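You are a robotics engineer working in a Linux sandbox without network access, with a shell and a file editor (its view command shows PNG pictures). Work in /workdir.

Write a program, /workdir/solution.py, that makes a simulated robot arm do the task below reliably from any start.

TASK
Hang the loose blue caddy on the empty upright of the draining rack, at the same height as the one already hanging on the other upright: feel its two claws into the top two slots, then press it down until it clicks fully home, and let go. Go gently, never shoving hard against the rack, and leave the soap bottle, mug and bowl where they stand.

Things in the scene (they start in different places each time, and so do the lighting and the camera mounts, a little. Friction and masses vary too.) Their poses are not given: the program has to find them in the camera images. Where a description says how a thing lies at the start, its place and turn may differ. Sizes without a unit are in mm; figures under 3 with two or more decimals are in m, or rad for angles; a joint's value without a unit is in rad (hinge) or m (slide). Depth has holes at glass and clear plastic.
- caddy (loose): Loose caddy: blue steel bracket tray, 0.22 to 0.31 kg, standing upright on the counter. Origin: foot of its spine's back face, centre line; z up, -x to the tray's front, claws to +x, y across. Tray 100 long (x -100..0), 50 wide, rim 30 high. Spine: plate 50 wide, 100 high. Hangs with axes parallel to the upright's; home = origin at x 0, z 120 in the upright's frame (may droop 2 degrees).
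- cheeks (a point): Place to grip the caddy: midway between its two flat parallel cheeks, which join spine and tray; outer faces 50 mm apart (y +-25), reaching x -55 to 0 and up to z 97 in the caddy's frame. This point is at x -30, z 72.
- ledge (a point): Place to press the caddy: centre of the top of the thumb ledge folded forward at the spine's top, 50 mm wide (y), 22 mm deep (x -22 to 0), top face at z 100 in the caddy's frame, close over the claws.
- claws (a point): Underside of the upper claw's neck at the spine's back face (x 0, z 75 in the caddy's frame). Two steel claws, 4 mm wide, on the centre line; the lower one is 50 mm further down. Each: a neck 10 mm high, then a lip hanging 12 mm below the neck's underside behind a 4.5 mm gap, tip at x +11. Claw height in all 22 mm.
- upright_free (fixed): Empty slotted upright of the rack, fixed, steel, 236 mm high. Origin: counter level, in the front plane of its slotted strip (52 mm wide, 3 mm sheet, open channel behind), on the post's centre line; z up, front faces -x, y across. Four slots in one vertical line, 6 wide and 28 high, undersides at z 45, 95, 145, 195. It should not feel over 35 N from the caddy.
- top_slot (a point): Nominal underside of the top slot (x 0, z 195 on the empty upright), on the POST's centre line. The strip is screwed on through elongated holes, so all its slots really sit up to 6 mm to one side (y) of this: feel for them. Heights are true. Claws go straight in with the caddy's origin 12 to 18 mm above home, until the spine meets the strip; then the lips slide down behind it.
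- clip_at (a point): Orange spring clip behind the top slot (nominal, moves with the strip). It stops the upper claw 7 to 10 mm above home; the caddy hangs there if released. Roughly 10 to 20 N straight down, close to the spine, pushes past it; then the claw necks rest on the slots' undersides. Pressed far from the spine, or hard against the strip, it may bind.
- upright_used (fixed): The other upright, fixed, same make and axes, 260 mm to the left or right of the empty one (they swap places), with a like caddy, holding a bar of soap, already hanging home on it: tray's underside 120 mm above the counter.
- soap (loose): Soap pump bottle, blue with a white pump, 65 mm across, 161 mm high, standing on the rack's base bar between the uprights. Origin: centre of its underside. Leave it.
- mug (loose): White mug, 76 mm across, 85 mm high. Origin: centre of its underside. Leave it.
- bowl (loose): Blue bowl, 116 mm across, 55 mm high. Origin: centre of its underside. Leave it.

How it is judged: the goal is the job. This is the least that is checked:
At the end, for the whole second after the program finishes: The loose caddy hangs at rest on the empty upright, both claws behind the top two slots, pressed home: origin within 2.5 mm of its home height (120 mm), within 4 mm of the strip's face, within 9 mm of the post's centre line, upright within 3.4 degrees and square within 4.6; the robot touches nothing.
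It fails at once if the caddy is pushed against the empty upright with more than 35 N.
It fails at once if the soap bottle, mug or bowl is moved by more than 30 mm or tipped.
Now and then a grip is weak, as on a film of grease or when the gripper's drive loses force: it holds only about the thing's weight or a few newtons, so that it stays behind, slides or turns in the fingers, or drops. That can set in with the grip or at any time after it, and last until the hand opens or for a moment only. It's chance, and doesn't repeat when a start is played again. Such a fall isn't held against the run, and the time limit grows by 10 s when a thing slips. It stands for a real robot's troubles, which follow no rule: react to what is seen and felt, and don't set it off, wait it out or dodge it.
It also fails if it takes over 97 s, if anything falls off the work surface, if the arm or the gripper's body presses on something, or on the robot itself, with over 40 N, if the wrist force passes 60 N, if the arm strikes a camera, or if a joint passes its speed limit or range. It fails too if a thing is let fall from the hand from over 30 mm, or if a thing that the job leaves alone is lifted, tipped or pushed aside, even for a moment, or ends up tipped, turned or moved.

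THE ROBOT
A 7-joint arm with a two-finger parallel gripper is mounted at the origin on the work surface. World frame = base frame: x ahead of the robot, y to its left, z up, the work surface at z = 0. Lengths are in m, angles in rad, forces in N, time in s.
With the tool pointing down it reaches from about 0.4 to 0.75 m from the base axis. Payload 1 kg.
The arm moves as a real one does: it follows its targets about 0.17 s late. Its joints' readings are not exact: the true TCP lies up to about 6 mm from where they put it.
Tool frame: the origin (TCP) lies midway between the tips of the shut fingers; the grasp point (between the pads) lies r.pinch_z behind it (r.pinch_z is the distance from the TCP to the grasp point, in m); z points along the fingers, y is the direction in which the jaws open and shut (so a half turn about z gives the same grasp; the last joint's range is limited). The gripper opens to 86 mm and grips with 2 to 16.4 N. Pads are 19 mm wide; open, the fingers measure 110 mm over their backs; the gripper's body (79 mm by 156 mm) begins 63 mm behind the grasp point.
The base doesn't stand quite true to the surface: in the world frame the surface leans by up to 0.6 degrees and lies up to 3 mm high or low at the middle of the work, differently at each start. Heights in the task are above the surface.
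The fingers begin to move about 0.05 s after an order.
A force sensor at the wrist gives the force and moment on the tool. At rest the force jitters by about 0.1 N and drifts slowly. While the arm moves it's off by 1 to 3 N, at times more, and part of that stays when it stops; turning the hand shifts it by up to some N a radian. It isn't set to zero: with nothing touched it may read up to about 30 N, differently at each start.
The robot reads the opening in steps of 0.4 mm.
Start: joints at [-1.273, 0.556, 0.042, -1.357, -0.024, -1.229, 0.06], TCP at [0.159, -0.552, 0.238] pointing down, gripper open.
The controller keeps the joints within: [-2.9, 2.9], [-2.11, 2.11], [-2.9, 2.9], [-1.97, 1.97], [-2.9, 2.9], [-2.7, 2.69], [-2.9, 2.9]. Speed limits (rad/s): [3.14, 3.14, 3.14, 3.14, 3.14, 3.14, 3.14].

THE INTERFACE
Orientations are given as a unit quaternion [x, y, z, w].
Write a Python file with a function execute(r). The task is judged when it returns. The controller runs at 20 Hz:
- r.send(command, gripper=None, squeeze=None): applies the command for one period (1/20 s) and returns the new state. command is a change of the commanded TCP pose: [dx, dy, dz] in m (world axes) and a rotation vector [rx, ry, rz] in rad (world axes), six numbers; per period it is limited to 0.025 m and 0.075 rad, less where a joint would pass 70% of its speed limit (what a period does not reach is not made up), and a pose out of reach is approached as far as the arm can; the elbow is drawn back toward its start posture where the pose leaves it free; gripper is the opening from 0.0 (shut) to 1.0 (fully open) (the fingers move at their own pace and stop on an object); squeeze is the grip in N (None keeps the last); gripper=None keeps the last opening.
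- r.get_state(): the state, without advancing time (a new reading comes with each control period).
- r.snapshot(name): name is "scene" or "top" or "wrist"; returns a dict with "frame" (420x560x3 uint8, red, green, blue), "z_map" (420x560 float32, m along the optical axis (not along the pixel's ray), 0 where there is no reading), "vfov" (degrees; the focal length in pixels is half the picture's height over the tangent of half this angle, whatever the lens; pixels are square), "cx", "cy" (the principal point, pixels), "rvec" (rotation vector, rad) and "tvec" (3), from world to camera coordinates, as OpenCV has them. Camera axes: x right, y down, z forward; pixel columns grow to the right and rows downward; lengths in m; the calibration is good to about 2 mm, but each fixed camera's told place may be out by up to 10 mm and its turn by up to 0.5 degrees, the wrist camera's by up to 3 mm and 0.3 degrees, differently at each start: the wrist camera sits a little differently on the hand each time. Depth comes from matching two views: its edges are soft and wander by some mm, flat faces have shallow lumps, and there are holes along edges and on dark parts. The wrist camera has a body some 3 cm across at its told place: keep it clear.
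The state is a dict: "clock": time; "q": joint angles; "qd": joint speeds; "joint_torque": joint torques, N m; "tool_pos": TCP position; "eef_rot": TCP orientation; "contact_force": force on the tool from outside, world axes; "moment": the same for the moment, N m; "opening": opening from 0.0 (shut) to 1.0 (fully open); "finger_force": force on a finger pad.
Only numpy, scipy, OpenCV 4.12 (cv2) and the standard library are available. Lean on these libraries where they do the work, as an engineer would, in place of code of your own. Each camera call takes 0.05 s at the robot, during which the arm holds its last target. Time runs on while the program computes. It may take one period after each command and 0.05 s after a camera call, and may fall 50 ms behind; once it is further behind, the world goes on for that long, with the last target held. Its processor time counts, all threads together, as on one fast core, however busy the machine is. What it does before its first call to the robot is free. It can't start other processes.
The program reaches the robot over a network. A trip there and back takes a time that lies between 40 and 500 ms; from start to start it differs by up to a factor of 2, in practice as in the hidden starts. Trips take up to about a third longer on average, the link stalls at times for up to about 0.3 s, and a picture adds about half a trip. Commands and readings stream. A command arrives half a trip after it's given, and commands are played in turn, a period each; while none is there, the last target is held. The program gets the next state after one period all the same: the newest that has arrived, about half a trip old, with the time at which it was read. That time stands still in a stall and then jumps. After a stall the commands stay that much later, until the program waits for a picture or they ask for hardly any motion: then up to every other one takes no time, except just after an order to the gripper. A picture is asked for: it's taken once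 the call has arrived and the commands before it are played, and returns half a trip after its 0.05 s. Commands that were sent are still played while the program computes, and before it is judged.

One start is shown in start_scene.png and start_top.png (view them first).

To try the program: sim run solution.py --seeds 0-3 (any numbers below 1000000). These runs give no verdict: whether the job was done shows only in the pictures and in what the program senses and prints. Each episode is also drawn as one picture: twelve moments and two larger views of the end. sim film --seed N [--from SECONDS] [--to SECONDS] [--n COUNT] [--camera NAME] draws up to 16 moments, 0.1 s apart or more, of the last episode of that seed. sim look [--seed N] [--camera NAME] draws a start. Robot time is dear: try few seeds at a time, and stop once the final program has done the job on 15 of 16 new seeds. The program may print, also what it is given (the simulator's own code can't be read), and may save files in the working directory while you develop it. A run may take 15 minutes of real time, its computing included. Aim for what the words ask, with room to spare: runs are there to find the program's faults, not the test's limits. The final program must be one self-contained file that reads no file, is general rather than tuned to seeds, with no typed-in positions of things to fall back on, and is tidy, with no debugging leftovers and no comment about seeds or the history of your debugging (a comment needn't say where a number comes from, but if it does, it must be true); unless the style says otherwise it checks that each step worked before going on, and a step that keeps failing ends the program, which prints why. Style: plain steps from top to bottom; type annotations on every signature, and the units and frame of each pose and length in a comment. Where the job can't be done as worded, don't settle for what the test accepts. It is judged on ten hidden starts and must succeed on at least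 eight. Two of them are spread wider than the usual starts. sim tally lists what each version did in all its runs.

```bash
cd /workdir; ls -la; sim --help; nproc; python3 -V
```

View /workdir/start_scene.png

View /workdir/start_top.png

```text
total 592
drwxr-xr-x  3 agent agent   4096 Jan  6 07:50 .
drwxr-xr-x 23 root  root    4096 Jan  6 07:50 ..
drwxr-xr-x  2 agent agent   4096 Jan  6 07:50 pics
-rw-r--r--  1 agent agent 304159 Jan  1  1970 start_scene.png
-rw-r--r--  1 agent agent 283767 Jan  1  1970 start_top.png
usage: sim [-h] {run,look,film,tally} ...

positional arguments:
  {run,look,film,tally}

options:
  -h, --help            show this help message and exit
4
Python 3.13.15
```

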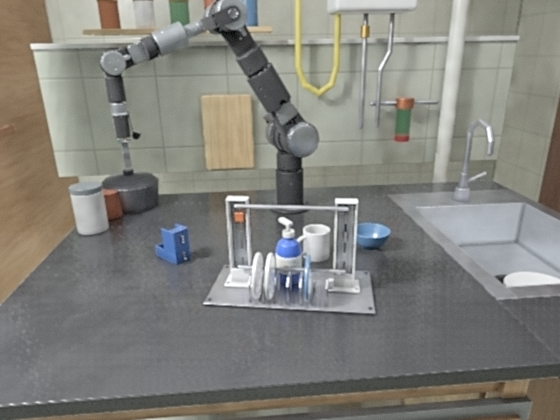

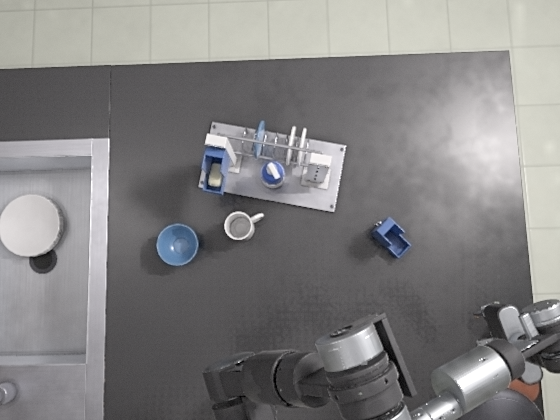

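```bash
cd /workdir; for c in run look film tally; do sim $c --help; done; ls pics; for s in 1 2 3 4 5 6; do sim look --seed $s --camera top; done; sim look --seed 1 --camera wrist; python3 -c "import cv2,scipy,numpy;print(cv2.__version__,scipy.__version__,numpy.__version__)"; pip list 2>/dev/null
```

```text
usage: sim run [-h] [--seeds SEEDS] [--film] program

positional arguments:
  program

options:
  -h, --help     show this help message and exit
  --seeds SEEDS
  --film
usage: sim look [-h] [--seed SEED] [--camera CAMERA]

options:
  -h, --help       show this help message and exit
  --seed SEED
  --camera CAMERA
usage: sim film [-h] [--seed SEED] [--from START] [--to STOP] [--n N]
                [--camera CAMERA]

options:
  -h, --help       show this help message and exit
  --seed SEED
  --from START
  --to STOP
  --n N
  --camera CAMERA
usage: sim tally [-h] [program]

positional arguments:
  program

options:
  -h, --help  show this help message and exit
picture: /workdir/pics/look_1.png
picture: /workdir/pics/look_2.png
picture: /workdir/pics/look_3.png
picture: /workdir/pics/look_4.png
picture: /workdir/pics/look_5.png
picture: /workdir/pics/look_6.png
picture: /workdir/pics/look_7.png
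4.12.0 1.16.1 2.3.5
```

```bash
cd /workdir; python3 -c "
import cv2,numpy as np
I=[cv2.imread(f'pics/look_{i}.png') for i in range(1,8)]
print([i.shape for i in I])
cv2.imwrite('m.png',np.vstack([np.hstack(I[:3]),np.hstack(I[3:6])]))"
```

View /workdir/m.png

View /workdir/pics/look_7.png

```text
[(420, 560, 3), (420, 560, 3), (420, 560, 3), (420, 560, 3), (420, 560, 3), (420, 560, 3), (420, 560, 3)]
```

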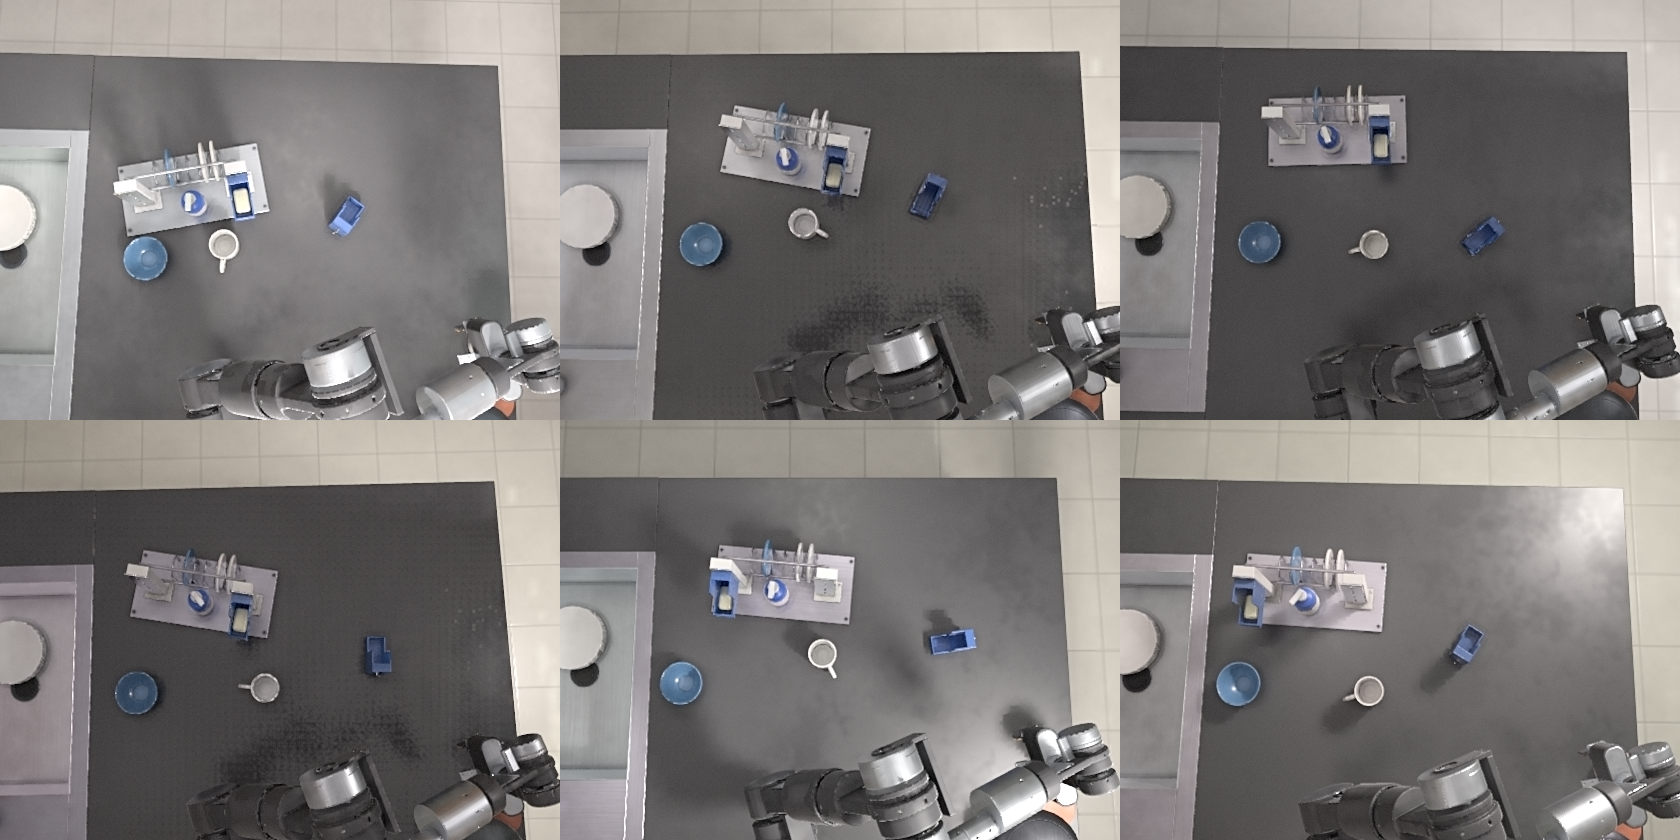

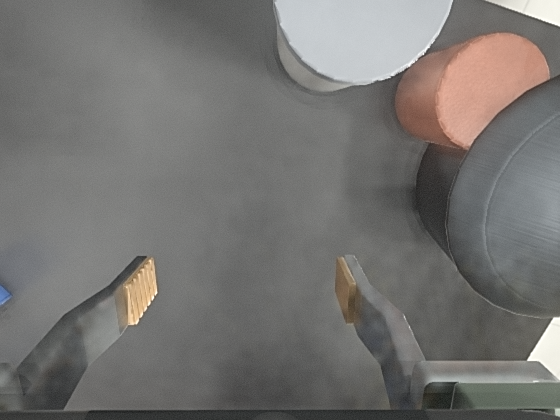

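```bash
cd /workdir; mkdir -p d; cat > probe.py <<'E'
import numpy as np, pickle, time
def execute(r):
    s=r.get_state(); print(s, r.pinch_z, [a for a in dir(r) if not a.startswith('_')])
    D={n:r.snapshot(n) for n in ('top','scene','wrist')}
    D['s']=r.get_state(); print(D['s']['clock'])
    pickle.dump(D,open('d/p_%d.pkl'%int(D['top']['frame'].sum()%100000),'wb'))
    print(int(D['top']['frame'].sum()%100000))
    for n in ('top','scene','wrist'): print({k:v for k,v in D[n].items() if k not in('frame','z_map')})
E
sim run probe.py --seeds 0-3; ls d pics
```

```text
seed 0: ran (1.91 s)
  peaks (forces smoothed over 0.04 s; joint_speed as a share of its limit): {'wrist_N': 0.15, 'joint_speed': 0.0}
  printed:
    {'clock': 0.0, 'q': array([-1.27344947,  0.55586281,  0.04355705, -1.36547353, -0.02162101,
           -1.22930292,  0.06033107]), 'qd': array([-0.00678462, -0.001099  , -0.0041551 , -0.00059389, -0.00216688,
            0.00268154,  0.00085118]), 'joint_torque': array([ -0.22344987, -39.91563138,  -1.66706421,   9.02819371,
            -0.63884172,  -0.08922994,   0.06333253]), 'tool_pos': array([ 0.15944009, -0.54870637,  0.23546469]), 'eef_rot': array([ 0.79928784, -0.60093177, -0.00281957, -0.00346483]), 'contact_force': array([  6.24950497,  12.06010296, -20.20376912]), 'moment': array([ 0.39722247, -0.02059604,  0.10913333]), 'finger_force': 0.0, 'opening': 0.9988543371522095} 0.0115 ['Unreachable', 'get_state', 'pinch_z', 'send', 'snapshot']
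    0.5583
    6386
    {'vfov': 47.070650960298536, 'cx': 273.7627968213243, 'cy': 206.19680489604292, 'rvec': array([ 2.1589086 , -2.14214834,  0.1347511 ]), 'tvec': array([-0.09945775,  0.49999407,  1.31701786])}
    {'vfov': 52.15940360191164, 'cx': 278.0761149852651, 'cy': 215.2991338190567, 'rvec': array([ 1.53420356,  1.4101321 , -0.92983745]), 'tvec': array([ 0.05305929, -0.05784394,  1.67906079])}
    {'vfov': 64.34408707082673, 'cx': 274.4824012322096, 'cy': 207.26773181283073, 'rvec': array([-0.43316426,  3.04209684,  0.44092397]), 'tvec': array([-0.01071994,  0.51100129,  0.5465998 ])}
seed 1: ran (1.87 s)
  peaks (forces smoothed over 0.04 s; joint_speed as a share of its limit): {'wrist_N': 0.19, 'joint_speed': 0.0}
  printed:
    {'clock': 0.0, 'q': array([-1.27370666,  0.55588187,  0.0434202 , -1.36547253, -0.02170022,
           -1.22923212,  0.06029182]), 'qd': array([-0.00528156, -0.00034881, -0.00026541,  0.0014582 , -0.00043576,
            0.00106935,  0.00069979]), 'joint_torque': array([  0.17185076, -39.94677523,  -1.5418175 ,   9.08922574,
            -0.55979148,  -0.0700669 ,   0.06210417]), 'tool_pos': array([ 0.1592146 , -0.54878547,  0.23546471]), 'eef_rot': array([ 0.79919551, -0.60105489, -0.0028384 , -0.00339092]), 'contact_force': array([  1.8093634 , -11.46262945,  -5.20888105]), 'moment': array([ 0.02747182, -0.01595205,  0.03218701]), 'finger_force': 0.0, 'opening': 0.9988543371522095} 0.0115 ['Unreachable', 'get_state', 'pinch_z', 'send', 'snapshot']
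    0.5333
    91492
    {'vfov': 47.070650960298536, 'cx': 273.7627968213243, 'cy': 206.19680489604292, 'rvec': array([ 2.18228897, -2.14772738,  0.16096771]), 'tvec': array([-0.10825086,  0.49665289,  1.29316346])}
    {'vfov': 52.15940360191164, 'cx': 278.0761149852651, 'cy': 215.2991338190567, 'rvec': array([ 1.56526166,  1.42073438, -0.95444058]), 'tvec': array([ 0.0628468, -0.1001305,  1.6599889])}
    {'vfov': 64.34408707082673, 'cx': 274.4824012322096, 'cy': 207.26773181283073, 'rvec': array([-0.43285728,  3.04213048,  0.44083236]), 'tvec': array([-0.01075263,  0.51103117,  0.5465933 ])}
seed 2: ran (2.0 s)
  peaks (forces smoothed over 0.04 s; joint_speed as a share of its limit): {'wrist_N': 0.14, 'joint_speed': 0.0}
  printed:
    {'clock': 0.0, 'q': array([-1.27333931,  0.55588098,  0.04356855, -1.36547946, -0.02161683,
           -1.22923983,  0.0603058 ]), 'qd': array([-4.09769321e-03,  8.57756619e-05, -2.17217554e-03, -1.62557315e-03,
           -1.15165263e-03,  6.39598495e-04,  3.82578200e-04]), 'joint_torque': array([-2.20011943e-01, -3.98881434e+01, -1.80525257e+00,  9.03146167e+00,
           -6.24338889e-01, -8.30691428e-02, -1.07123467e-02]), 'tool_pos': array([ 0.15951306, -0.54870273,  0.2354514 ]), 'eef_rot': array([ 0.79933112, -0.60087433, -0.00280036, -0.00345839]), 'contact_force': array([ -0.46682524,  -4.39643792, -17.32911564]), 'moment': array([ 0.08852234, -0.26074719,  0.06277324]), 'finger_force': 0.0, 'opening': 0.9988543371522095} 0.0115 ['Unreachable', 'get_state', 'pinch_z', 'send', 'snapshot']
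    0.6417
    38477
    {'vfov': 47.070650960298536, 'cx': 273.7627968213243, 'cy': 206.19680489604292, 'rvec': array([ 2.13439428, -2.1357867 ,  0.10382494]), 'tvec': array([-0.06597388,  0.49464839,  1.30031233])}
    {'vfov': 52.15940360191164, 'cx': 278.0761149852651, 'cy': 215.2991338190567, 'rvec': array([ 1.51811057,  1.41957558, -0.92651973]), 'tvec': array([ 0.03427381, -0.04893963,  1.64493906])}
    {'vfov': 64.34408707082673, 'cx': 274.4824012322096, 'cy': 207.26773181283073, 'rvec': array([-0.43368783,  3.04212957,  0.44096504]), 'tvec': array([-0.01063069,  0.51100804,  0.54659401])}
seed 3: ran (1.81 s)
  peaks (forces smoothed over 0.04 s; joint_speed as a share of its limit): {'wrist_N': 0.13, 'joint_speed': 0.0}
  printed:
    {'clock': 0.0, 'q': array([-1.2732268 ,  0.55587614,  0.04363755, -1.36543982, -0.02152474,
           -1.22921276,  0.06031285]), 'qd': array([-5.56780453e-03,  8.34077306e-05, -4.09137742e-03, -1.71892457e-03,
           -2.11845890e-03, -1.05668480e-03,  2.41208623e-04]), 'joint_torque': array([ -0.29418158, -40.03041449,  -1.81236545,   8.92815038,
            -0.63582867,  -0.05760597,   0.07643834]), 'tool_pos': array([ 0.15964318, -0.54869409,  0.23545947]), 'eef_rot': array([ 0.79937087, -0.60082157, -0.00273639, -0.00348907]), 'contact_force': array([ 5.6819105 , -0.03446319,  0.50792849]), 'moment': array([-0.00628916, -0.07611158,  0.04189439]), 'finger_force': 0.0, 'opening': 0.9988543371522095} 0.0115 ['Unreachable', 'get_state', 'pinch_z', 'send', 'snapshot']
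    0.4667
    10495
    {'vfov': 47.070650960298536, 'cx': 273.7627968213243, 'cy': 206.19680489604292, 'rvec': array([ 2.17958413, -2.14967415,  0.10392329]), 'tvec': array([-0.10924668,  0.47395025,  1.33857158])}
    {'vfov': 52.15940360191164, 'cx': 278.0761149852651, 'cy': 215.2991338190567, 'rvec': array([ 1.53096602,  1.42512779, -0.96131313]), 'tvec': array([ 0.07080203, -0.05182795,  1.65865285])}
    {'vfov': 64.34408707082673, 'cx': 274.4824012322096, 'cy': 207.26773181283073, 'rvec': array([-0.43409858,  3.04218512,  0.44085447]), 'tvec': array([-0.0105701 ,  0.51108199,  0.54656754])}
4 run
d:
p_10495.pkl
p_38477.pkl
p_6386.pkl
p_91492.pkl

pics:
look_1.png
look_2.png
look_3.png
look_4.png
look_5.png
look_6.png
look_7.png
```

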